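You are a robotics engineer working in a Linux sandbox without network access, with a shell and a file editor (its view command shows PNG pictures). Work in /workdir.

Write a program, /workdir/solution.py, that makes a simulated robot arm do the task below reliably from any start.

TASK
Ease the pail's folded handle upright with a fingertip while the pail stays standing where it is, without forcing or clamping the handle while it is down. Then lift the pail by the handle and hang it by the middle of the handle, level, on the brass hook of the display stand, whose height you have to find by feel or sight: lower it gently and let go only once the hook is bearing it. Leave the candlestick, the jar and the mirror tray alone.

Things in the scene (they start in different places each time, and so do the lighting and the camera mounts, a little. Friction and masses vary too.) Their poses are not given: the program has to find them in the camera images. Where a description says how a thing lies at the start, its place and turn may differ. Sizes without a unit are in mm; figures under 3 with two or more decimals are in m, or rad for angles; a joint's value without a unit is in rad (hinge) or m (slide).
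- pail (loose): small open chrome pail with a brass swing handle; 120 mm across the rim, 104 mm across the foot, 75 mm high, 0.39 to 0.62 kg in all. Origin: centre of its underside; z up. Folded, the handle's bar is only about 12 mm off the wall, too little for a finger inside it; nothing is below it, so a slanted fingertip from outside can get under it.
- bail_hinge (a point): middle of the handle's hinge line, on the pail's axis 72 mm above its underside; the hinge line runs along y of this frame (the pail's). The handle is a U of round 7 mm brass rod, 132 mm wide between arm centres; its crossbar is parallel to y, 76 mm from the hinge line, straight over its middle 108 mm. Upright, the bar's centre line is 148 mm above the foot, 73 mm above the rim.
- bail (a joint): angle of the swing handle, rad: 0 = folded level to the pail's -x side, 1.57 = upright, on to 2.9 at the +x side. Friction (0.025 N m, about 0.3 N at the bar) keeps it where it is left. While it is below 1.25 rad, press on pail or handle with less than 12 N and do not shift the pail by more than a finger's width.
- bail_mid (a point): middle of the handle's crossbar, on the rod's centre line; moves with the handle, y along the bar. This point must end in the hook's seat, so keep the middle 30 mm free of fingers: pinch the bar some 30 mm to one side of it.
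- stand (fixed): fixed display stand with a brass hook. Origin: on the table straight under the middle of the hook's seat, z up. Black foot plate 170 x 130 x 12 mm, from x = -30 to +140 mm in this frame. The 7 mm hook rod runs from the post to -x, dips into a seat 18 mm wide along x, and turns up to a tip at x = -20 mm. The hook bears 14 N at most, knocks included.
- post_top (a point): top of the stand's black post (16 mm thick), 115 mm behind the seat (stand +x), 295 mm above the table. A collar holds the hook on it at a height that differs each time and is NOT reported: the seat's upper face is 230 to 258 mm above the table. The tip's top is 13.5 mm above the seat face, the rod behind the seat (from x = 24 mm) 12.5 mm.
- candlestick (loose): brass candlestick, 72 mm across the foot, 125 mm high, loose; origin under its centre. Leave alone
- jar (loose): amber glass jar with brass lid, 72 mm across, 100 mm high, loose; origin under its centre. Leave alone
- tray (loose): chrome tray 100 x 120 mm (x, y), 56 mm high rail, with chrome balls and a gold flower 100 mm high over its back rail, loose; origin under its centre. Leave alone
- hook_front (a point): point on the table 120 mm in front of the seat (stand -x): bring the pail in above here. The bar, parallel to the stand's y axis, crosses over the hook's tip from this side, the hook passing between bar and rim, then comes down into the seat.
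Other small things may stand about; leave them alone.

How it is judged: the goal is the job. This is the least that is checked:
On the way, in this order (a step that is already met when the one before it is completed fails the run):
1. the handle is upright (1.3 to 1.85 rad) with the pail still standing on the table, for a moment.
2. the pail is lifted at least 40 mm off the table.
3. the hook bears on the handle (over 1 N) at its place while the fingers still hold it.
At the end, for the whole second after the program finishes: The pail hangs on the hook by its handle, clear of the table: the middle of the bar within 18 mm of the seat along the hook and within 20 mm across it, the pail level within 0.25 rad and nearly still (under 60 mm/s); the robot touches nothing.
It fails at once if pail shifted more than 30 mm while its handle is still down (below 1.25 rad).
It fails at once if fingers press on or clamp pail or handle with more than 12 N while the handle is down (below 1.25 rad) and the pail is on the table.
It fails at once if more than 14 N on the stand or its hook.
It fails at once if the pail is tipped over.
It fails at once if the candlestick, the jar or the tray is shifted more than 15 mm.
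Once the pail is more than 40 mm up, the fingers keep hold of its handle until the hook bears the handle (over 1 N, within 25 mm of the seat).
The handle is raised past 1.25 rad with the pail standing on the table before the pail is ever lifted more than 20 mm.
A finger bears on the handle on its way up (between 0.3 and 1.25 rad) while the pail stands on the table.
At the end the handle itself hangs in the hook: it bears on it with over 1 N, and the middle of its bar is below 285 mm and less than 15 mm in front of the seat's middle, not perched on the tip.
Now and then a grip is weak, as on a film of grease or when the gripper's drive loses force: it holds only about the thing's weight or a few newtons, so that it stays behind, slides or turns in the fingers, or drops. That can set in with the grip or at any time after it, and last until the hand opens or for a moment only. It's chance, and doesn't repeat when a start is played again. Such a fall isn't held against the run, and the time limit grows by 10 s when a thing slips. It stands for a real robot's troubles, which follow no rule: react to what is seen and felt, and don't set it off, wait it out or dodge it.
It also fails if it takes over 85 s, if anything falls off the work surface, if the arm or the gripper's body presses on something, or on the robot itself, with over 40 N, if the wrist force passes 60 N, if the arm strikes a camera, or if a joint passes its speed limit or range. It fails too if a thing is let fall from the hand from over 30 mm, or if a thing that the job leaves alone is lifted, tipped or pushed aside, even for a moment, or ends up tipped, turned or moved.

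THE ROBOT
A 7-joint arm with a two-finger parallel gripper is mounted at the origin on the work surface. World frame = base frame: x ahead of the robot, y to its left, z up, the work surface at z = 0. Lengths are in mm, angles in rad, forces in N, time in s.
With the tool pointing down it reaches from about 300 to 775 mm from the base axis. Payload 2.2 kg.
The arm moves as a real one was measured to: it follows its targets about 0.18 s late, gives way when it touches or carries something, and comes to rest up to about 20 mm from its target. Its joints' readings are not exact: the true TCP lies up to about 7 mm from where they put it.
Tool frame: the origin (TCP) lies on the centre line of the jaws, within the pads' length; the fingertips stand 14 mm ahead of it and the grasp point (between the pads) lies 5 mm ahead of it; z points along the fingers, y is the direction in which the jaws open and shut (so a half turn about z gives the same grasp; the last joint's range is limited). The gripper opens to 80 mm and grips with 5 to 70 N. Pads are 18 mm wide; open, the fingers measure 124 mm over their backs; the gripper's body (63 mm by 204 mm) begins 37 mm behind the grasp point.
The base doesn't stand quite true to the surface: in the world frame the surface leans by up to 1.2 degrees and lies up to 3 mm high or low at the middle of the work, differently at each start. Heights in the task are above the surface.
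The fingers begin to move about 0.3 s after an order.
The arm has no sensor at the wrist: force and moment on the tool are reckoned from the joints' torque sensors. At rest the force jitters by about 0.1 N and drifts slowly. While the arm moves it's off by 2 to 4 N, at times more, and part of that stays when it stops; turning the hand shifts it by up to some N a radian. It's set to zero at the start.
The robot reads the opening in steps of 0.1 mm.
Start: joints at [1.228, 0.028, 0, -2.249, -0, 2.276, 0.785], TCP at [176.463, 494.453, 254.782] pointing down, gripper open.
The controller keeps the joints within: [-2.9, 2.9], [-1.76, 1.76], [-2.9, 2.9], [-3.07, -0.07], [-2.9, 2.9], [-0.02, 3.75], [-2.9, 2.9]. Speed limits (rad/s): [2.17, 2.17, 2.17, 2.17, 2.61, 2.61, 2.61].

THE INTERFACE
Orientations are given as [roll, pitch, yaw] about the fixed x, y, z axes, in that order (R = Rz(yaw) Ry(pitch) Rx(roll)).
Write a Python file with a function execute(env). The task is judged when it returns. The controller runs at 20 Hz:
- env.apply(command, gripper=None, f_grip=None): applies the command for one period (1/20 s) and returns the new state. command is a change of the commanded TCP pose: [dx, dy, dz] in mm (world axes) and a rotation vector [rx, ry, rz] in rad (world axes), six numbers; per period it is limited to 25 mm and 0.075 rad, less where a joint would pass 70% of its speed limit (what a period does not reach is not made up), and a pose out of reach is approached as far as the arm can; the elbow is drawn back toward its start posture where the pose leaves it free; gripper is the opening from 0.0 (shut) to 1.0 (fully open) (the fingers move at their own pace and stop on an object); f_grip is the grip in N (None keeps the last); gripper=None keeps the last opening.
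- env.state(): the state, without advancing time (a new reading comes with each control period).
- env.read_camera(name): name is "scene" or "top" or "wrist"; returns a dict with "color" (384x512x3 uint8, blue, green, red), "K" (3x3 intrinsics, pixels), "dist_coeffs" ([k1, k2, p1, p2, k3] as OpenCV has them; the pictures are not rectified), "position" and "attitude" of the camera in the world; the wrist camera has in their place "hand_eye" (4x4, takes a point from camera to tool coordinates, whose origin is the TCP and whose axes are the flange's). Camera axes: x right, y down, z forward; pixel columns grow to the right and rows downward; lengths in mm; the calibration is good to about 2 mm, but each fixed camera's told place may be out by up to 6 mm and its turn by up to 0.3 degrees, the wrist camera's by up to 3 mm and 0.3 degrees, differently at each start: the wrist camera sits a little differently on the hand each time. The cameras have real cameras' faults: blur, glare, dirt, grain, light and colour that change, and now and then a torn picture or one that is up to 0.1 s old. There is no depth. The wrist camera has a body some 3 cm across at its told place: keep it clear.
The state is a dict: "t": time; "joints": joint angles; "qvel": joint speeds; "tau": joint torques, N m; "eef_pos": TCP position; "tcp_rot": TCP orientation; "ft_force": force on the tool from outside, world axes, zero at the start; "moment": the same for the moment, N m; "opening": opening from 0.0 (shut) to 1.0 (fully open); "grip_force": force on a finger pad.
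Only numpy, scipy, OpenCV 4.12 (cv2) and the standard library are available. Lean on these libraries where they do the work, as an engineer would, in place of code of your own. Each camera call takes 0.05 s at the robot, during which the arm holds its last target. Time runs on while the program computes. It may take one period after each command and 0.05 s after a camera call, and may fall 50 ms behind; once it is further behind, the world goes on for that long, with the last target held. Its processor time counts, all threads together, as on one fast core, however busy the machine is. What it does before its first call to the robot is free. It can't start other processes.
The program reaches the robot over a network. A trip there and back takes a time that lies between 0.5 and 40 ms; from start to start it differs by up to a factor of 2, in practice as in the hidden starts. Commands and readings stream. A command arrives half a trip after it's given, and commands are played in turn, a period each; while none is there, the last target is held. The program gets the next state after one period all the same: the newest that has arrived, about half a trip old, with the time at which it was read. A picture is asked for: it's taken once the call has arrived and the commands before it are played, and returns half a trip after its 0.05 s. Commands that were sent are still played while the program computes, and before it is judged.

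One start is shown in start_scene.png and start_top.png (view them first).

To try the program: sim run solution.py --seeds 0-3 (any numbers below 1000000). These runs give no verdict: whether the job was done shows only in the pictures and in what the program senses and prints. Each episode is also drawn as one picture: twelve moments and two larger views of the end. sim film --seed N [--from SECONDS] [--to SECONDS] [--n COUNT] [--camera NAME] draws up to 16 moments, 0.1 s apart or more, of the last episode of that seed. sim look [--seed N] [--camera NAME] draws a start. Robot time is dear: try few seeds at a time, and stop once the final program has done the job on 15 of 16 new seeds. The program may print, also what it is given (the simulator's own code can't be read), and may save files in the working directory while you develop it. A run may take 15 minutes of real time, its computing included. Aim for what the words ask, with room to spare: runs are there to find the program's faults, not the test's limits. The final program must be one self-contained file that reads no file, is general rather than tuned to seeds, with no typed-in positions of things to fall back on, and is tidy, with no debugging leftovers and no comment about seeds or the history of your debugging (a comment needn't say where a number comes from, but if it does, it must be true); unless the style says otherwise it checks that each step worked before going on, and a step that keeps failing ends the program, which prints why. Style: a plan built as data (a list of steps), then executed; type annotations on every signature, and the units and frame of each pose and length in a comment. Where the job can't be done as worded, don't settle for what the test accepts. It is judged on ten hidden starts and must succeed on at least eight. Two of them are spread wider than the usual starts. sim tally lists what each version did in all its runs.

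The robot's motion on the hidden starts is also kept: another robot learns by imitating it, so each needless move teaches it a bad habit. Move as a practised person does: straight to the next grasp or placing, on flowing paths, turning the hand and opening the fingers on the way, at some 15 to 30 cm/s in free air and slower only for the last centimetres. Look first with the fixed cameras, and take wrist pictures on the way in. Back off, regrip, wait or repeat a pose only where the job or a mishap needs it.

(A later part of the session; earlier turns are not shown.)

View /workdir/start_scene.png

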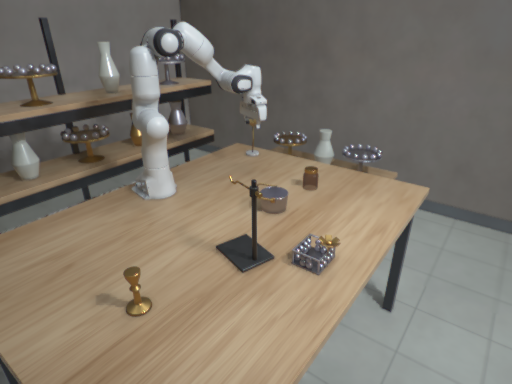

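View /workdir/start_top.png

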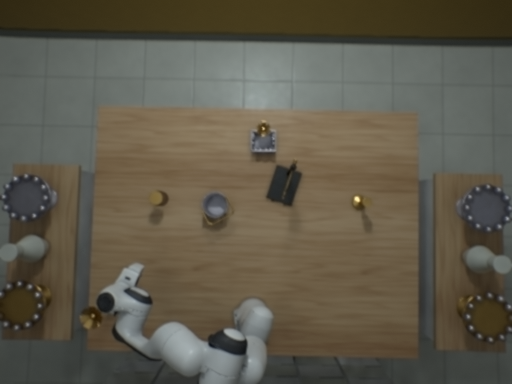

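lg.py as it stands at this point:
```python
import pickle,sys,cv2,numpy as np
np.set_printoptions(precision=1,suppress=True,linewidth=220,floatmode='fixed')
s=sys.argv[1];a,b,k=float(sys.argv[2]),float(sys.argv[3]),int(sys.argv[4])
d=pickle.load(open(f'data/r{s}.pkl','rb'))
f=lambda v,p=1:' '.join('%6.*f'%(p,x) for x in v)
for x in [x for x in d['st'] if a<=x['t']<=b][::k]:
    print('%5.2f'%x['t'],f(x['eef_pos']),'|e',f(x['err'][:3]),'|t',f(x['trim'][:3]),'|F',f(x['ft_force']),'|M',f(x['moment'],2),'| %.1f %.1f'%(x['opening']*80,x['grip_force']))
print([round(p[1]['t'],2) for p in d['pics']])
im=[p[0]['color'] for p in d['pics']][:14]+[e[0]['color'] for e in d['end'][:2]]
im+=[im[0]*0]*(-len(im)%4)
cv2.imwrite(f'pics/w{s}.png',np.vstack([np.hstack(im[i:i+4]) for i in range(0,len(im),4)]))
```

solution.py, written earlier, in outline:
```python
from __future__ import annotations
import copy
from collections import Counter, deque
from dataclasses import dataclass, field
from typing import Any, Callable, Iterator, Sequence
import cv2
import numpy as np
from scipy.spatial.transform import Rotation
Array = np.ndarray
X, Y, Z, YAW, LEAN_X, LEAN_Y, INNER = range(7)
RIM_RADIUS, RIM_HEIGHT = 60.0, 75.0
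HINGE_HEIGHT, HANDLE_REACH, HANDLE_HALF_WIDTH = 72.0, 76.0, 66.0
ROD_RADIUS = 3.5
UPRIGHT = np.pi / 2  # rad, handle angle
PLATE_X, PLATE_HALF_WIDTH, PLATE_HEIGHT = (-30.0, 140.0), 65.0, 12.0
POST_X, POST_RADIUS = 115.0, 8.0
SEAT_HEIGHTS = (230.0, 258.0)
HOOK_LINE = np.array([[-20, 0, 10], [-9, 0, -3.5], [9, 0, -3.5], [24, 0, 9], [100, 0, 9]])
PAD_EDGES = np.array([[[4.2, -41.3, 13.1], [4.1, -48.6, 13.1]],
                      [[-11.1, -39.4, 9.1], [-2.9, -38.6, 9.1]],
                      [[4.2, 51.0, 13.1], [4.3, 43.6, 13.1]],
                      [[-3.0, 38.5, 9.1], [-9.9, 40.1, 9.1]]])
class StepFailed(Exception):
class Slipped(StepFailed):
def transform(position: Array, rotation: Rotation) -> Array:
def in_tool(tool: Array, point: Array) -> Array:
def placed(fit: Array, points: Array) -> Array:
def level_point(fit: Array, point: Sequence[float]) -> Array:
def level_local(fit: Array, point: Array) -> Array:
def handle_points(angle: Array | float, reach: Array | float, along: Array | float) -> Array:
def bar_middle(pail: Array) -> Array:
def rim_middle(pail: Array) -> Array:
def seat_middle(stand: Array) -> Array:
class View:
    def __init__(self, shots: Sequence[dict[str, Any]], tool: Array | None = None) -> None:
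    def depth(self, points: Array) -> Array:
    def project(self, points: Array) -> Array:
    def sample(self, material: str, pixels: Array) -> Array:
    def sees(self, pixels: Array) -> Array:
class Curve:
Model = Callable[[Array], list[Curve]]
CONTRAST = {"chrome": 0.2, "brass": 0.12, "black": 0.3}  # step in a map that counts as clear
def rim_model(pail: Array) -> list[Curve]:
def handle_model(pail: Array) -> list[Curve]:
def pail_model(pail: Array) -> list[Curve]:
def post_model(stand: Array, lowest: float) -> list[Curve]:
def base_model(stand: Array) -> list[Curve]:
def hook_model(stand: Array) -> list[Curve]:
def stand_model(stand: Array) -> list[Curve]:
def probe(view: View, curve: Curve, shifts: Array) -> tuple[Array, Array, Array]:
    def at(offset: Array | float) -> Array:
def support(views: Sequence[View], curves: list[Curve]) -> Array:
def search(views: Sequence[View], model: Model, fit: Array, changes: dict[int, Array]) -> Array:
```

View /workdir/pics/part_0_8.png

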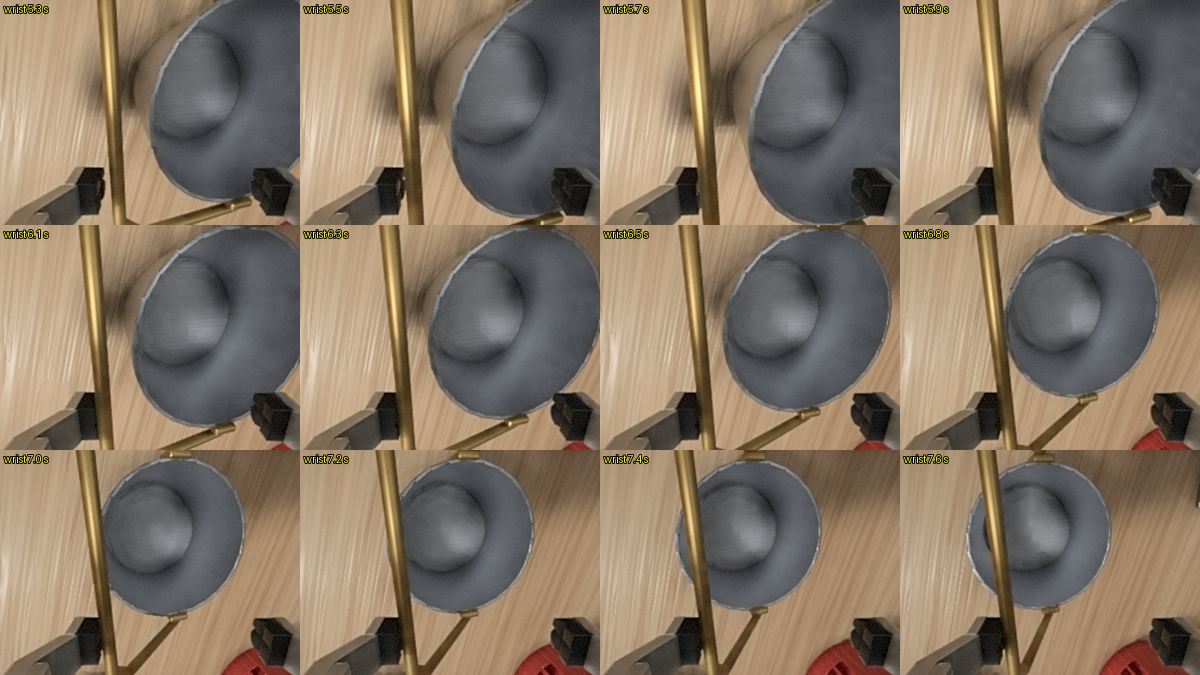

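```bash
cd /workdir && python3 lg.py 8 4.6 8.8 1; cat ren.py
```

```text
 4.60  497.7 -196.2  134.8 |e   -1.4    3.3    0.1 |t    1.1   -2.5    0.9 |F    2.0   -0.4   -0.7 |M  -0.11   0.33   0.17 | 80.0 0.0
 4.65  498.3 -195.7  130.0 |e   -1.0    3.0    0.9 |t    1.0   -2.3    1.0 |F    2.7   -0.2    0.5 |M  -0.22   0.37   0.22 | 80.0 0.0
 4.70  498.7 -195.1  125.4 |e   -0.5    2.7    1.7 |t    1.0   -2.0    1.2 |F    3.2    3.0    0.0 |M  -0.14   0.38   0.18 | 80.0 0.0
 4.75  499.3 -194.4  121.1 |e   -0.0    2.5    2.6 |t    1.0   -1.8    1.4 |F    2.2    2.1   -1.4 |M  -0.04   0.36   0.13 | 80.0 0.0
 4.80  500.0 -193.7  117.4 |e    0.2    2.1    3.2 |t    1.0   -1.6    1.7 |F    2.5    1.3   -0.5 |M  -0.13   0.38   0.18 | 80.0 0.0
 4.85  501.0 -192.9  114.1 |e    0.2    1.7    3.4 |t    1.0   -1.5    2.0 |F    3.5    1.3   -2.1 |M   0.02   0.31   0.26 | 80.0 0.0
 4.90  502.2 -192.1  111.4 |e   -0.1    1.2    3.2 |t    1.0   -1.3    2.3 |F    3.9   -1.2    0.0 |M  -0.19   0.36   0.35 | 80.0 0.0
 4.95  503.4 -191.3  109.0 |e   -0.4    0.8    2.7 |t    0.9   -1.3    2.5 |F    3.0    1.8    1.1 |M  -0.22   0.39   0.20 | 80.0 0.0
 5.00  504.6 -190.7  106.9 |e   -0.7    0.5    2.0 |t    0.9   -1.2    2.7 |F    2.3    1.8    0.1 |M  -0.13   0.36   0.13 | 80.0 0.0
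 5.05  505.7 -190.2  104.8 |e   -1.0    0.3    1.2 |t    0.8   -1.2    2.8 |F    2.6    0.3    0.3 |M  -0.17   0.36   0.20 | 80.0 0.0
 5.10  506.6 -190.0  102.6 |e   -1.1    0.3    0.5 |t    0.7   -1.2    2.9 |F    3.7   -0.4    0.1 |M  -0.16   0.34   0.31 | 80.0 0.0
 5.15  507.4 -189.8  100.3 |e   -1.0    0.3   -0.1 |t    0.6   -1.2    2.9 |F    4.1   -0.0    0.0 |M  -0.14   0.34   0.34 | 80.0 0.0
 5.20  508.0 -189.7   97.8 |e   -0.8    0.5   -0.4 |t    0.5   -1.1    2.8 |F    3.5    0.9   -0.5 |M  -0.09   0.33   0.25 | 80.0 0.0
 5.25  508.5 -189.7   95.0 |e   -0.5    0.6   -0.6 |t    0.5   -1.0    2.8 |F    4.1    0.5    0.1 |M  -0.14   0.34   0.31 | 80.0 0.0
 5.30  509.0 -189.6   92.1 |e   -0.3    0.8   -0.5 |t    0.5   -1.0    2.7 |F    3.8   -0.7   -1.9 |M  -0.01   0.29   0.33 | 80.0 0.0
 5.35  509.5 -189.4   89.0 |e   -0.0    0.8   -0.2 |t    0.5   -0.9    2.7 |F    2.2   -1.1   -1.0 |M  -0.10   0.35   0.22 | 80.0 0.0
 5.40  510.1 -189.1   86.0 |e    0.1    0.8    0.3 |t    0.5   -0.8    2.7 |F    1.9   -0.0   -0.2 |M  -0.14   0.38   0.17 | 80.0 0.0
 5.45  510.7 -188.8   83.0 |e    0.1    0.6    0.9 |t    0.5   -0.8    2.8 |F    3.2    1.4    0.7 |M  -0.21   0.38   0.22 | 80.0 0.0
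 5.50  511.3 -188.5   80.4 |e   -0.0    0.4    1.6 |t    0.5   -0.7    2.9 |F    3.6    2.3   -0.9 |M  -0.08   0.34   0.23 | 80.0 0.0
 5.55  512.0 -188.1   78.2 |e   -0.3    0.1    2.3 |t    0.4   -0.7    3.2 |F    3.4    2.3   -1.8 |M   0.01   0.32   0.20 | 80.0 0.0
 5.60  512.6 -187.7   76.6 |e   -0.6   -0.2    2.9 |t    0.4   -0.8    3.4 |F    3.0    1.2   -2.5 |M   0.02   0.30   0.21 | 80.0 0.0
 5.65  513.2 -187.3   75.7 |e   -0.9   -0.5    3.4 |t    0.3   -0.8    3.7 |F    3.0    0.4   -1.1 |M  -0.11   0.33   0.22 | 80.0 0.0
 5.70  513.4 -186.9   75.5 |e   -1.0   -0.9    3.8 |t    0.2   -0.9    4.1 |F    2.9    0.5   -2.4 |M   0.09   0.32   0.26 | 80.0 0.0
 5.75  513.7 -186.9   76.0 |e   -1.1   -0.8    3.9 |t    0.1   -1.0    4.4 |F    2.5   -0.6   -2.5 |M  -0.04   0.37   0.23 | 80.0 0.0
 5.80  514.3 -187.0   77.6 |e   -1.5   -0.7    3.3 |t   -0.0   -1.0    4.7 |F    3.4    0.5   -2.2 |M  -0.03   0.32   0.25 | 80.0 0.0
 5.85  514.8 -186.8   80.3 |e   -1.7   -0.7    2.1 |t   -0.2   -1.1    4.9 |F    3.3   -0.9   -1.7 |M  -0.08   0.32   0.29 | 80.0 0.0
 5.90  515.2 -186.4   83.5 |e   -1.8   -1.0    0.6 |t   -0.3   -1.2    5.0 |F    2.6    0.5   -0.6 |M  -0.12   0.35   0.19 | 80.0 0.0
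 5.95  515.5 -185.8   87.0 |e   -1.7   -1.5   -0.9 |t   -0.5   -1.3    4.9 |F    4.2    0.1    1.4 |M  -0.27   0.39   0.32 | 80.0 0.0
 6.00  515.5 -185.2   90.5 |e   -1.4   -2.0   -2.3 |t   -0.6   -1.5    4.7 |F    1.2   -2.1   -1.0 |M  -0.20   0.44   0.16 | 80.0 0.3
 6.05  515.4 -184.8   93.7 |e   -0.8   -2.4   -3.2 |t   -0.7   -1.7    4.4 |F    1.7   -2.7   -2.2 |M  -0.10   0.40   0.24 | 80.0 0.2
 6.10  515.3 -184.4   96.4 |e   -0.3   -2.6   -3.7 |t   -0.7   -1.9    4.1 |F    3.5   -1.2   -0.7 |M  -0.16   0.40   0.37 | 80.0 0.2
 6.15  515.3 -184.3   98.8 |e    0.1   -2.6   -3.8 |t   -0.7   -2.2    3.7 |F    3.2   -1.8   -2.4 |M  -0.02   0.38   0.36 | 80.0 0.2
 6.20  515.6 -184.4  100.8 |e    0.3   -2.4   -3.4 |t   -0.7   -2.4    3.4 |F    3.5   -0.2   -2.6 |M   0.04   0.35   0.31 | 80.0 0.2
 6.25  515.9 -184.6  102.5 |e    0.4   -2.0   -2.7 |t   -0.6   -2.6    3.2 |F    3.6   -0.4   -1.8 |M  -0.06   0.39   0.34 | 80.0 0.2
 6.30  516.2 -184.9  104.0 |e    0.6   -1.5   -1.8 |t   -0.6   -2.7    3.0 |F    2.6    1.4   -0.5 |M  -0.13   0.45   0.21 | 80.0 0.2
 6.35  516.5 -185.2  105.4 |e    0.8   -1.1   -0.7 |t   -0.5   -2.8    2.9 |F    2.4    2.1   -1.3 |M  -0.07   0.44   0.18 | 80.0 0.2
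 6.40  516.9 -185.3  107.1 |e    1.0   -0.7    0.3 |t   -0.4   -2.9    3.0 |F    2.7    0.0   -1.9 |M  -0.07   0.42   0.25 | 80.0 0.2
 6.45  517.5 -185.4  109.0 |e    1.1   -0.5    1.0 |t   -0.3   -2.9    3.0 |F    4.3    0.7   -2.7 |M   0.00   0.37   0.39 | 80.0 0.2
 6.50  518.2 -185.2  111.3 |e    1.1   -0.5    1.4 |t   -0.2   -2.9    3.2 |F    3.3   -1.3   -2.4 |M  -0.08   0.42   0.35 | 80.0 0.3
 6.55  519.1 -185.0  114.0 |e    1.0   -0.4    1.5 |t   -0.1   -3.0    3.3 |F    2.0   -1.5   -1.4 |M  -0.16   0.49   0.27 | 80.0 0.4
 6.60  520.3 -184.8  117.0 |e    0.7   -0.4    1.2 |t   -0.1   -3.0    3.4 |F    1.6   -1.2   -3.4 |M   0.02   0.44   0.23 | 80.0 0.4
 6.65  521.8 -184.6  120.3 |e    0.1   -0.3    0.6 |t   -0.0   -3.0    3.5 |F    1.2   -0.0   -2.4 |M  -0.03   0.45   0.16 | 80.0 0.3
 6.70  523.6 -184.4  123.6 |e   -0.6   -0.2   -0.1 |t   -0.1   -3.1    3.5 |F    2.4    0.6   -2.5 |M   0.01   0.41   0.22 | 80.0 0.3
 6.75  525.5 -184.3  127.0 |e   -1.4    0.0   -0.8 |t   -0.2   -3.1    3.4 |F    3.4    0.3   -1.7 |M  -0.04   0.39   0.31 | 80.0 0.2
 6.80  527.4 -184.1  130.1 |e   -2.1    0.2   -1.4 |t   -0.4   -3.0    3.3 |F    3.2   -0.0   -2.5 |M   0.03   0.36   0.28 | 80.0 0.2
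 6.85  529.0 -184.0  132.9 |e   -2.5    0.5   -1.8 |t   -0.7   -3.0    3.1 |F    3.4    0.5   -2.5 |M   0.05   0.35   0.29 | 80.0 0.2
 6.90  530.4 -183.9  135.3 |e   -2.5    0.8   -1.9 |t   -0.9   -2.9    2.9 |F    4.9    1.5   -1.9 |M   0.02   0.33   0.38 | 80.0 0.2
 6.95  531.5 -183.8  137.4 |e   -2.3    1.0   -1.8 |t   -1.1   -2.8    2.8 |F    3.4    1.2   -2.5 |M   0.05   0.36   0.27 | 80.0 0.2
 7.00  532.5 -183.6  139.2 |e   -1.8    1.3   -1.5 |t   -1.2   -2.7    2.6 |F    2.0    1.1   -1.2 |M  -0.07   0.42   0.15 | 80.0 0.2
 7.05  533.6 -183.3  140.9 |e   -1.3    1.4   -1.1 |t   -1.4   -2.6    2.5 |F    1.9    2.3   -2.9 |M   0.06   0.38   0.12 | 80.0 0.2
 7.10  534.8 -182.9  142.4 |e   -0.9    1.5   -0.6 |t   -1.4   -2.5    2.5 |F    1.8    1.5   -1.6 |M  -0.07   0.45   0.16 | 80.0 0.3
 7.15  536.1 -182.5  143.9 |e   -0.5    1.6   -0.3 |t   -1.5   -2.3    2.4 |F    1.7   -0.7   -1.5 |M  -0.14   0.49   0.21 | 80.0 0.3
 7.20  537.6 -182.1  145.5 |e   -0.2    1.6   -0.1 |t   -1.5   -2.2    2.4 |F    1.7   -1.1   -1.8 |M  -0.11   0.48   0.23 | 80.0 0.4
 7.25  539.2 -181.6  147.1 |e   -0.0    1.7   -0.0 |t   -1.5   -2.0    2.4 |F    2.7   -0.9   -2.7 |M  -0.04   0.45   0.30 | 80.0 0.4
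 7.30  541.1 -181.0  148.8 |e    0.0    1.6   -0.0 |t   -1.5   -1.9    2.4 |F    1.0   -0.5   -2.6 |M  -0.03   0.47   0.14 | 80.0 0.4
 7.35  543.2 -180.3  150.4 |e   -0.1    1.6   -0.1 |t   -1.5   -1.7    2.4 |F    1.1   -2.0    0.2 |M  -0.32   0.54   0.17 | 80.0 0.3
 7.40  545.3 -179.6  151.9 |e   -0.2    1.4   -0.3 |t   -1.5   -1.6    2.4 |F    1.1   -2.4    1.3 |M  -0.40   0.57   0.19 | 80.0 0.4
 7.45  547.3 -178.7  153.5 |e   -0.3    1.1   -0.5 |t   -1.6   -1.5    2.4 |F    3.2   -0.4   -0.7 |M  -0.20   0.45   0.28 | 80.0 0.3
 7.50  549.2 -177.9  154.9 |e   -0.4    0.8   -0.8 |t   -1.6   -1.4    2.3 |F    3.2   -0.5    0.8 |M  -0.33   0.49   0.29 | 80.0 0.3
 7.55  550.8 -177.1  156.0 |e   -0.6    0.4   -1.1 |t   -1.7   -1.4    2.2 |F    1.7   -0.3    0.2 |M  -0.28   0.47   0.16 | 80.0 0.3
 7.60  552.1 -176.4  156.9 |e   -0.7    0.0   -1.3 |t   -1.7   -1.4    2.1 |F    2.8    0.8    0.4 |M  -0.23   0.48   0.22 | 78.9 0.3
 7.65  553.0 -175.8  157.5 |e   -0.7   -0.4   -1.4 |t   -1.8   -1.4    1.9 |F    2.7    1.4    0.2 |M  -0.17   0.47   0.20 | 75.3 0.3
 7.70  553.5 -175.2  157.7 |e   -0.7   -0.7   -1.3 |t   -1.8   -1.5    1.8 |F    1.7    1.0   -0.3 |M  -0.16   0.47   0.13 | 70.8 0.3
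 7.75  553.6 -174.9  157.6 |e   -0.5   -1.0   -1.1 |t   -1.9   -1.6    1.7 |F    2.0    1.1   -0.2 |M  -0.14   0.47   0.16 | 66.0 0.2
 7.80  553.6 -174.8  157.5 |e   -0.4   -1.1   -0.8 |t   -1.9   -1.7    1.7 |F    1.5    0.7   -0.0 |M  -0.15   0.52   0.16 | 61.1 0.2
 7.85  553.5 -174.9  157.4 |e   -0.3   -1.0   -0.7 |t   -2.0   -1.8    1.6 |F    1.6    1.0    0.1 |M  -0.14   0.52   0.16 | 56.2 0.2
 7.90  553.4 -175.1  157.3 |e   -0.2   -0.8   -0.7 |t   -2.0   -1.9    1.5 |F    2.2    0.5   -0.4 |M  -0.10   0.49   0.23 | 51.1 0.2
 7.95  553.2 -175.4  157.2 |e   -0.0   -0.5   -0.6 |t   -2.0   -1.9    1.5 |F    2.7    0.4   -0.1 |M  -0.13   0.49   0.27 | 46.2 0.2
 8.00  553.0 -175.6  157.1 |e    0.2   -0.2   -0.4 |t   -2.0   -1.9    1.4 |F    2.3    0.3   -0.4 |M  -0.11   0.49   0.24 | 41.3 0.2
 8.05  552.8 -175.8  156.9 |e    0.4   -0.1   -0.3 |t   -1.9   -1.9    1.4 |F    2.2   -0.7    0.3 |M  -0.18   0.51   0.26 | 36.2 0.2
 8.10  552.6 -175.9  156.8 |e    0.6    0.0   -0.1 |t   -1.9   -1.9    1.4 |F    1.1   -1.2    0.9 |M  -0.23   0.55   0.19 | 31.3 0.2
 8.15  552.4 -175.9  156.7 |e    0.7    0.0   -0.0 |t   -1.8   -1.9    1.4 |F    2.1   -1.5   -0.2 |M  -0.17   0.50   0.26 | 26.4 0.2
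 8.20  552.4 -175.7  156.6 |e    0.8   -0.1    0.1 |t   -1.7   -1.9    1.4 |F    2.4   -1.5   -0.7 |M  -0.16   0.49   0.29 | 21.3 0.2
 8.38  552.7 -175.6  156.8 |e    0.4   -0.3   -0.1 |t   -1.7   -2.0    1.4 |F    3.7   -0.1   -2.8 |M  -0.07   0.24   0.09 | 5.5 69.7
 8.54  553.2 -175.5  156.8 |e    0.0   -0.4   -0.1 |t   -1.7   -2.0   11.4 |F    2.2    0.3   -1.1 |M  -0.21   0.45   0.18 | 5.5 69.6
 8.59  553.2 -175.5  156.8 |e    0.0   -0.3    0.0 |t   -1.7   -2.0   11.4 |F    2.3    0.1   -1.4 |M  -0.18   0.38   0.18 | 5.5 69.6
 8.64  553.2 -175.6  156.9 |e   -0.0   -0.3    0.1 |t   -1.7   -2.0   11.4 |F    2.6    0.2   -3.0 |M  -0.22   0.50   0.23 | 5.5 69.6
 8.69  553.2 -175.6  157.0 |e   -0.0   -0.2    0.4 |t   -1.7   -2.1   11.4 |F    3.0    0.5   -4.4 |M  -0.24   0.59   0.25 | 5.5 69.6
 8.74  553.2 -175.5  157.4 |e   -0.0   -0.3    1.0 |t   -1.7   -2.1   11.5 |F    2.3    1.7   -5.2 |M  -0.25   0.55   0.13 | 5.5 69.6
 8.79  553.1 -175.2  158.3 |e    0.1   -0.7    1.5 |t   -1.7   -2.2   11.7 |F    2.7    0.0   -5.6 |M  -0.38   0.53   0.16 | 5.5 69.6
[0.0, 3.77, 4.23, 8.2, 8.38, 9.09, 11.36, 12.47, 14.14, 15.41, 15.52, 15.63, 15.75, 15.87]
import sys,re,os
pre=sys.argv[1]
for l in sys.stdin:
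    m=re.match(r'seed (\d+)',l)
    if m: s=m.group(1)
    m=re.search(r'FILE (\S+)',l)
    if m: os.rename(m.group(1),f'/workdir/data/{pre}{s}.pkl')
    elif len(sys.argv)>2: print(l,end='')
```

```bash
cd /workdir && cat > chk.py <<'E'
import pickle,sys,cv2,numpy as np
from solution import *
np.set_printoptions(precision=2,suppress=True,linewidth=200)
rows=[]
for s in sys.argv[1:]:
    d=pickle.load(open(f'data/r{s}.pkl','rb'))
    P=d['pics']
    mount=-sight_pads(View([P[0][0]],np.eye(4)))
    fx=[View([f[0] for f in d['fixed'][i:i+2]]) for i in (0,2)]
    fit=find_pail(fx);ims=[]
    for i in (1,2,3,4):
        shot,a,b=P[i]
        tool=transform(a['eef_pos']+.3*(b['eef_pos']-a['eef_pos']),Rotation.from_euler('xyz',a['tcp_rot']))
        v=View([shot],tool@transform(mount,Rotation.identity()))
        if i==3: fit[6]=1.47
        fit=sight_pail(v,fit);print(s,a['t'],fit)
        if i==1:c=fit.copy()
        gx,gy=np.meshgrid(np.arange(-200,200,1.),np.arange(-200,200,1.),indexing='ij')
        px=v.project(np.dstack([c[0]-gx,c[1]-gy,0*gx+c[2]])).astype(np.float32)
        ims.append(cv2.remap(shot['color'],px,None,cv2.INTER_LINEAR))
    for im in ims:
        for k in range(0,400,50): im[k,::4]=255; im[::4,k]=255
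    rows.append(np.hstack(ims))
cv2.imwrite('pics/chk.png',np.vstack(rows))
E
cat part1.py part2.py > solution.py; python3 chk.py 7 8 9
```

View /workdir/pics/chk.png

```text
7 2.325 [600.39 240.9    9.31  -0.26   0.01  -0.02   0.08]
7 3.125 [598.68 241.46   9.89  -0.26   0.01  -0.01   0.06]
7 6.9333 [603.81 240.83   9.75  -0.21   0.02  -0.02   1.42]
7 7.1167 [604.32 241.04   9.94  -0.2    0.03  -0.03   1.53]
8 3.7667 [ 543.7  -149.26    1.19    0.27   -0.01    0.01    0.05]
8 4.2333 [ 544.31 -148.33    2.72    0.27   -0.01    0.02    0.04]
8 8.2 [ 550.39 -145.47    2.84    0.34   -0.      0.01    1.4 ]
8 8.375 [ 551.24 -145.15    2.88    0.32    0.01    0.01    1.5 ]
9 2.3417 [617.97 340.83  -0.33   0.13  -0.01   0.     0.23]
9 2.8083 [616.18 342.79   0.75   0.14  -0.01   0.01   0.21]
9 6.5167 [617.37 340.88   0.39   0.15  -0.02  -0.     1.5 ]
9 6.7 [617.69 340.9    0.24   0.14  -0.02  -0.01   1.59]
```

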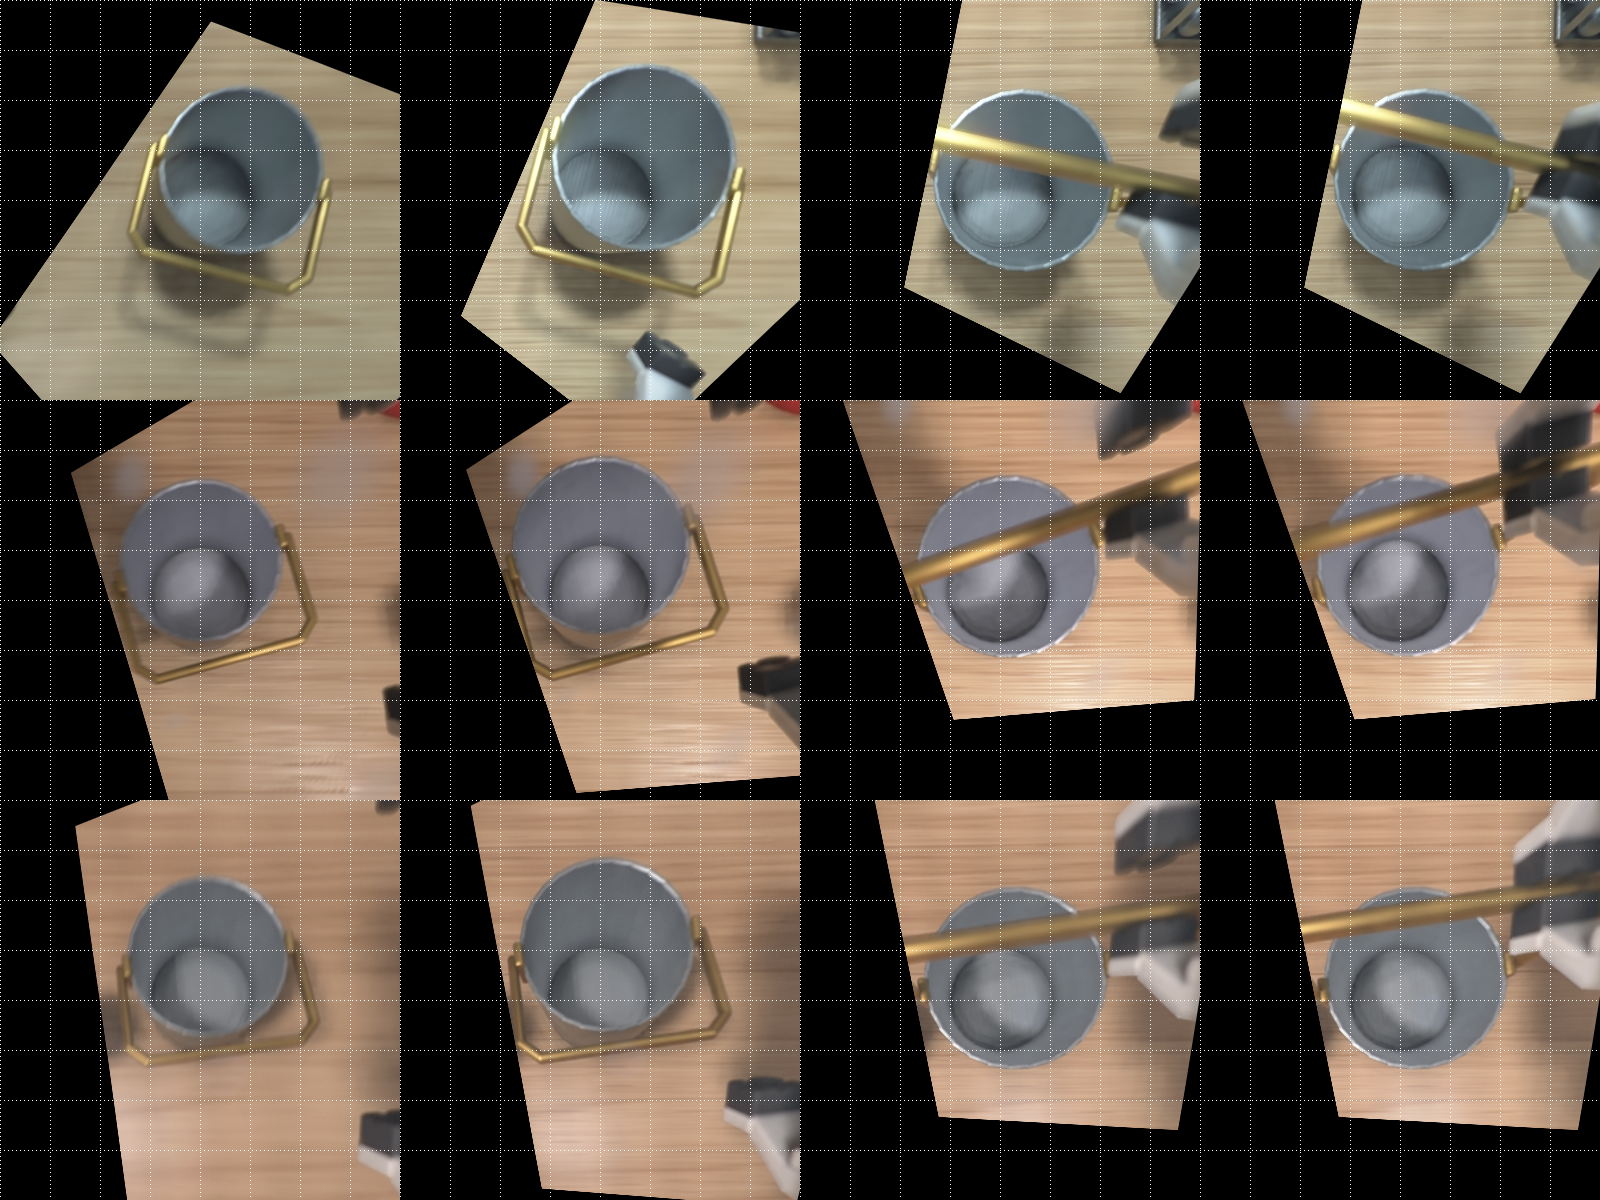

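```bash
cd /workdir && cat > chk2.py <<'E'
import pickle,sys,cv2,numpy as np
from solution import *
np.set_printoptions(precision=2,suppress=True,linewidth=200)
for s in sys.argv[1:]:
    d=pickle.load(open(f'data/r{s}.pkl','rb'))
    P=d['pics']
    mount=-sight_pads(View([P[0][0]],np.eye(4)))
    fx=[View([f[0] for f in d['fixed'][i:i+2]]) for i in (0,2)]
    fit=find_pail(fx);fits=[]
    for i in (1,2,3):
        shot,a,b=P[i]
        tool=transform(a['eef_pos']+.3*(b['eef_pos']-a['eef_pos']),Rotation.from_euler('xyz',a['tcp_rot']))
        v=View([shot],tool@transform(mount,Rotation.identity()))
        if i==3: fit=fit.copy();fit[6]=1.47
        fit=sight_pail(v,fit);fits.append(fit)
    fit=fits[1];print('seed',s,fit,'shift',level_local(fit,fits[2][:3]),fits[2][3]-fit[3],'mount',mount)
    n=0
    for x in d['st']:
        if x['t']<P[2][1]['t']:continue
        tool=transform(x['eef_pos'],Rotation.from_euler('xyz',x['tcp_rot']))
        th=np.linspace(fit[6],1.6,300)
        b=in_tool(tool,placed(fit,handle_points(th,76,-30.)))
        gap=b[:,1]+36.5;dep=14-b[:,2]
        if dep[0]<5 and n==0:continue
        n+=1
        k=np.argmax(gap>=0)
        if n<26 and n%2:print('  %.2f gap0 %.1f dep0 %.1f | th %.2f dep %.1f  gf %.1f  slant %.2f'%(x['t'],gap[0],dep[0],th[k],dep[k],x['grip_force'],np.arccos(-tool[2,2])))
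E
python3 chk2.py 7 8 9 4 5
```

```text
seed 7 [598.68 241.46   9.89  -0.26   0.01  -0.01   0.06] shift [ 5.12  0.71 -0.13] 0.04517114131474334 mount [-0.47  0.77  0.34]
  4.08 gap0 3.8 dep0 6.3 | th 0.06 dep 6.3  gf 0.0  slant 0.35
  4.18 gap0 4.2 dep0 11.8 | th 0.06 dep 11.8  gf 0.0  slant 0.35
  4.28 gap0 4.2 dep0 16.5 | th 0.06 dep 16.5  gf 0.0  slant 0.35
  4.38 gap0 4.0 dep0 20.5 | th 0.06 dep 20.5  gf 0.0  slant 0.35
  4.48 gap0 3.9 dep0 23.5 | th 0.06 dep 23.5  gf 0.0  slant 0.35
  4.58 gap0 3.9 dep0 24.6 | th 0.06 dep 24.6  gf 0.0  slant 0.35
  4.68 gap0 3.0 dep0 23.3 | th 0.06 dep 23.3  gf 0.0  slant 0.35
  4.78 gap0 0.9 dep0 19.2 | th 0.06 dep 19.2  gf 0.3  slant 0.35
  4.88 gap0 -1.3 dep0 13.7 | th 0.11 dep 17.0  gf 0.2  slant 0.35
  4.98 gap0 -3.5 dep0 8.5 | th 0.17 dep 15.9  gf 0.2  slant 0.35
  5.08 gap0 -5.6 dep0 4.4 | th 0.23 dep 15.5  gf 0.2  slant 0.35
  5.18 gap0 -7.0 dep0 1.3 | th 0.26 dep 14.4  gf 0.2  slant 0.35
  5.28 gap0 -8.4 dep0 -1.6 | th 0.29 dep 13.4  gf 0.2  slant 0.35
seed 8 [ 544.31 -148.33    2.72    0.27   -0.01    0.02    0.04] shift [6.63 1.13 0.12] 0.06574871037000019 mount [0.05 1.13 1.08]
  5.25 gap0 4.5 dep0 6.8 | th 0.04 dep 6.8  gf 0.0  slant 0.28
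  5.35 gap0 5.1 dep0 12.9 | th 0.04 dep 12.9  gf 0.0  slant 0.28
  5.45 gap0 5.5 dep0 18.9 | th 0.04 dep 18.9  gf 0.0  slant 0.27
  5.55 gap0 5.4 dep0 23.9 | th 0.04 dep 23.9  gf 0.0  slant 0.27
  5.65 gap0 4.8 dep0 26.8 | th 0.04 dep 26.8  gf 0.0  slant 0.28
  5.75 gap0 4.2 dep0 26.7 | th 0.04 dep 26.7  gf 0.0  slant 0.28
  5.85 gap0 1.9 dep0 23.0 | th 0.04 dep 23.0  gf 0.0  slant 0.28
  5.95 gap0 -0.8 dep0 16.7 | th 0.07 dep 19.0  gf 0.0  slant 0.28
  6.05 gap0 -2.8 dep0 10.5 | th 0.14 dep 17.4  gf 0.2  slant 0.28
  6.15 gap0 -4.3 dep0 5.6 | th 0.18 dep 15.7  gf 0.2  slant 0.28
  6.25 gap0 -5.8 dep0 2.1 | th 0.23 dep 15.1  gf 0.2  slant 0.28
  6.35 gap0 -7.0 dep0 -0.8 | th 0.26 dep 14.3  gf 0.2  slant 0.28
  6.45 gap0 -8.8 dep0 -4.1 | th 0.30 dep 13.6  gf 0.2  slant 0.27
seed 9 [616.18 342.79   0.75   0.14  -0.01   0.01   0.21] shift [ 0.92 -2.06 -0.36] 0.011318580247564547 mount [-0.62 -1.15  0.83]
  3.92 gap0 4.6 dep0 5.1 | th 0.21 dep 5.1  gf 0.0  slant 0.36
  4.02 gap0 5.1 dep0 12.3 | th 0.21 dep 12.3  gf 0.0  slant 0.36
  4.12 gap0 5.5 dep0 19.1 | th 0.21 dep 19.1  gf 0.0  slant 0.36
  4.22 gap0 5.4 dep0 24.0 | th 0.21 dep 24.0  gf 0.0  slant 0.36
  4.32 gap0 4.9 dep0 26.0 | th 0.21 dep 26.0  gf 0.0  slant 0.36
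  4.42 gap0 3.5 dep0 25.1 | th 0.21 dep 25.1  gf 0.0  slant 0.36
  4.52 gap0 1.1 dep0 21.2 | th 0.21 dep 21.2  gf 0.0  slant 0.36
  4.62 gap0 -1.6 dep0 15.4 | th 0.24 dep 17.7  gf 0.2  slant 0.36
  4.72 gap0 -4.1 dep0 9.8 | th 0.30 dep 15.6  gf 0.2  slant 0.36
  4.82 gap0 -6.2 dep0 5.6 | th 0.35 dep 14.0  gf 0.2  slant 0.36
  4.92 gap0 -7.7 dep0 2.6 | th 0.37 dep 12.7  gf 0.2  slant 0.36
  5.02 gap0 -9.1 dep0 -0.0 | th 0.40 dep 11.6  gf 0.2  slant 0.36
  5.12 gap0 -11.8 dep0 -3.0 | th 0.45 dep 11.4  gf 0.4  slant 0.36
seed 4 [ 655.31 -103.59    6.32   -0.14   -0.01    0.02    0.21] shift [ 0.82 -1.36  0.02] 0.021513178933165386 mount [-0.87 -0.13 -2.72]
  5.12 gap0 4.9 dep0 6.7 | th 0.21 dep 6.7  gf 0.0  slant 0.36
  5.22 gap0 5.4 dep0 13.0 | th 0.21 dep 13.0  gf 0.0  slant 0.36
  5.32 gap0 5.7 dep0 19.1 | th 0.21 dep 19.1  gf 0.0  slant 0.36
  5.42 gap0 5.7 dep0 23.7 | th 0.21 dep 23.7  gf 0.0  slant 0.36
  5.52 gap0 5.2 dep0 26.0 | th 0.21 dep 26.0  gf 0.0  slant 0.36
  5.62 gap0 3.8 dep0 25.4 | th 0.21 dep 25.4  gf 0.0  slant 0.36
  5.72 gap0 1.2 dep0 22.0 | th 0.21 dep 22.0  gf 0.0  slant 0.36
  5.82 gap0 -1.7 dep0 16.5 | th 0.26 dep 19.1  gf 0.2  slant 0.36
  5.92 gap0 -3.7 dep0 11.2 | th 0.30 dep 16.2  gf 0.2  slant 0.36
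  6.02 gap0 -5.6 dep0 7.1 | th 0.34 dep 14.4  gf 0.2  slant 0.36
  6.12 gap0 -7.0 dep0 4.4 | th 0.37 dep 13.5  gf 0.2  slant 0.36
  6.22 gap0 -8.2 dep0 2.1 | th 0.39 dep 12.4  gf 0.2  slant 0.36
  6.32 gap0 -10.4 dep0 -0.7 | th 0.43 dep 11.6  gf 0.2  slant 0.36
seed 5 [641.92 285.79   8.79  -0.4    0.01  -0.01   0.08] shift [ 2.01 -1.26 -0.35] 0.015350503091511869 mount [-2.5  -0.86 -1.89]
  4.20 gap0 3.8 dep0 5.0 | th 0.08 dep 5.0  gf 0.0  slant 0.36
  4.30 gap0 4.5 dep0 13.4 | th 0.08 dep 13.4  gf 0.0  slant 0.36
  4.40 gap0 5.0 dep0 20.7 | th 0.08 dep 20.7  gf 0.0  slant 0.36
  4.50 gap0 5.0 dep0 25.4 | th 0.08 dep 25.4  gf 0.0  slant 0.36
  4.60 gap0 4.6 dep0 26.8 | th 0.08 dep 26.8  gf 0.0  slant 0.36
  4.70 gap0 3.8 dep0 25.7 | th 0.08 dep 25.7  gf 0.0  slant 0.36
  4.80 gap0 1.9 dep0 21.5 | th 0.08 dep 21.5  gf 0.0  slant 0.37
  4.90 gap0 -0.4 dep0 15.5 | th 0.10 dep 16.5  gf 0.2  slant 0.37
  5.00 gap0 -2.3 dep0 9.7 | th 0.15 dep 14.5  gf 0.2  slant 0.36
  5.10 gap0 -4.3 dep0 5.4 | th 0.20 dep 13.1  gf 0.2  slant 0.36
  5.20 gap0 -5.7 dep0 2.6 | th 0.24 dep 12.9  gf 0.2  slant 0.36
  5.30 gap0 -7.1 dep0 0.3 | th 0.27 dep 12.5  gf 0.2  slant 0.36
  5.40 gap0 -9.2 dep0 -2.6 | th 0.32 dep 12.4  gf 0.3  slant 0.36
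```

```bash
cd /workdir && cat > chk3.py <<'E'
import pickle,sys,cv2,numpy as np
from solution import *
np.set_printoptions(precision=2,suppress=True,linewidth=200)
d=pickle.load(open('data/r8.pkl','rb'));P=d['pics']
mount=-sight_pads(View([P[0][0]],np.eye(4)))
im=cv2.imread('pics/part_0_8.png')
fit=np.array([544.31,-148.33,2.72,0.27,-0.01,0.02,0.04]);f0=fit.copy()
T=np.array([x['t'] for x in d['st']])
for k,t in enumerate(np.linspace(5.3,7.6,12)):
    fr=cv2.resize(im[k//4*225:k//4*225+225,k%4*300:k%4*300+300],(512,384))
    x=d['st'][abs(T-t).argmin()]
    tool=transform(x['eef_pos'],Rotation.from_euler('xyz',x['tcp_rot']))
    v=View([dict(P[1][0],color=fr)],tool@transform(mount,Rotation.identity()))
    fit=sight_pail(v,fit);b=in_tool(tool,placed(fit,handle_points(fit[6],76,-30.)[None])[0])
    print('%.2f'%t,level_local(f0,fit[:3]),fit[3:],'gap %.1f depth %.1f'%(b[1]+36.5,14-b[2]))
E
python3 chk3.py
```

```text
5.30 [ 2.93  2.24 -0.7 ] [ 0.28 -0.01  0.01 -0.11] gap 4.0 depth -3.2
5.51 [ 3.97  1.39 -1.15] [ 0.26 -0.01  0.   -0.07] gap 5.1 depth 11.1
5.72 [ 4.72  0.27 -2.85] [ 0.24 -0.01 -0.01 -0.03] gap 4.0 depth 17.5
5.93 [5.34 0.56 0.63] [ 0.2  -0.02 -0.01  0.16] gap 3.9 depth 24.2
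6.14 [ 4.65  0.68 -0.61] [ 0.28 -0.01 -0.    0.02] gap -1.9 depth 1.7
6.35 [ 4.85  0.13 -1.77] [ 0.28 -0.01  0.    0.11] gap -2.1 depth 0.6
6.55 [ 5.22  0.13 -0.79] [ 0.28 -0.02  0.01  0.23] gap -1.4 depth 2.5
6.76 [ 2.43  0.32 -6.81] [ 0.3  -0.01  0.01  0.53] gap -0.4 depth 4.5
6.97 [ 3.99 -0.3  -6.02] [ 0.31 -0.01  0.01  0.64] gap -0.7 depth 1.7
7.18 [ 4.5  -0.7  -3.65] [ 0.31 -0.01  0.02  0.75] gap -0.3 depth 2.6
7.39 [ 5.51 -0.16 -3.7 ] [ 0.32 -0.01  0.02  0.87] gap -0.1 depth 2.5
7.60 [ 6.16  0.83 -2.79] [ 0.32 -0.01  0.03  0.98] gap 1.1 depth 3.3
```

```bash
cd /workdir && cat > chk4.py <<'E'
import pickle,sys,cv2,numpy as np
from solution import *
np.set_printoptions(precision=2,suppress=True,linewidth=200)
for s in sys.argv[1:]:
    d=pickle.load(open(f'data/r{s}.pkl','rb'))
    P=d['pics']
    mount=-sight_pads(View([P[0][0]],np.eye(4)))
    fx=[View([f[0] for f in d['fixed'][i:i+2]]) for i in (0,2)]
    fit=find_pail(fx);ims=[];fs=[]
    for i in (1,2,3):
        shot,a,b=P[i]
        tool=transform(a['eef_pos']+.3*(b['eef_pos']-a['eef_pos']),Rotation.from_euler('xyz',a['tcp_rot']))
        v=View([shot],tool@transform(mount,Rotation.identity()))
        if i==3: fit=fit.copy();fit[6]=1.47
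        fit=sight_pail(v,fit);fs.append(fit)
        if i==1:c=fit.copy()
        gx,gy=np.meshgrid(np.arange(-200,200,1.),np.arange(-200,200,1.),indexing='ij')
        px=v.project(np.dstack([c[0]+gx,c[1]+gy,0*gx+c[2]])).astype(np.float32)
        im=cv2.remap(shot['color'],px,None,cv2.INTER_LINEAR).astype(np.float32)
        ratio=np.log(im[...,2]+8)-np.log(im[...,0]+8)
        g=np.log(im.mean(2)+8);g=cv2.GaussianBlur(g,(0,0),.7)-cv2.GaussianBlur(g,(0,0),3)
        m=cv2.erode(((ratio>.15)&(im.mean(2)>70)&(abs(g)<.06)).astype(np.uint8),np.ones((7,7)))
        ims.append(g*m)
    cc=cv2.matchTemplate(np.pad(ims[2],12),ims[1],cv2.TM_CCORR_NORMED)
    k=np.unravel_index(cc.argmax(),cc.shape)
    print(s,'table shift',np.array(k)-12,round(cc.max(),2),'pail shift',(fs[2]-fs[1])[:4])
E
python3 chk4.py 4 5 6 7 8 9 10 11
```

```text
4 table shift [-2  2] 0.31 pail shift [ 0.62 -1.47  0.02  0.02]
5 table shift [0 1] 0.42 pail shift [ 1.36 -1.94 -0.35  0.02]
6 table shift [-1  7] 0.29 pail shift [ 1.54 -1.15  0.08  0.02]
7 table shift [0 0] 0.4 pail shift [ 5.13 -0.63 -0.13  0.05]
8 table shift [ 0 -1] 0.3 pail shift [6.08 2.86 0.12 0.07]
9 table shift [0 0] 0.43 pail shift [ 1.2  -1.91 -0.36  0.01]
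10 table shift [ 0 -6] 0.34 pail shift [ 0.18 -1.8   0.23  0.02]
11 table shift [-3  1] 0.41 pail shift [-0.34 -1.44  0.41  0.  ]
```

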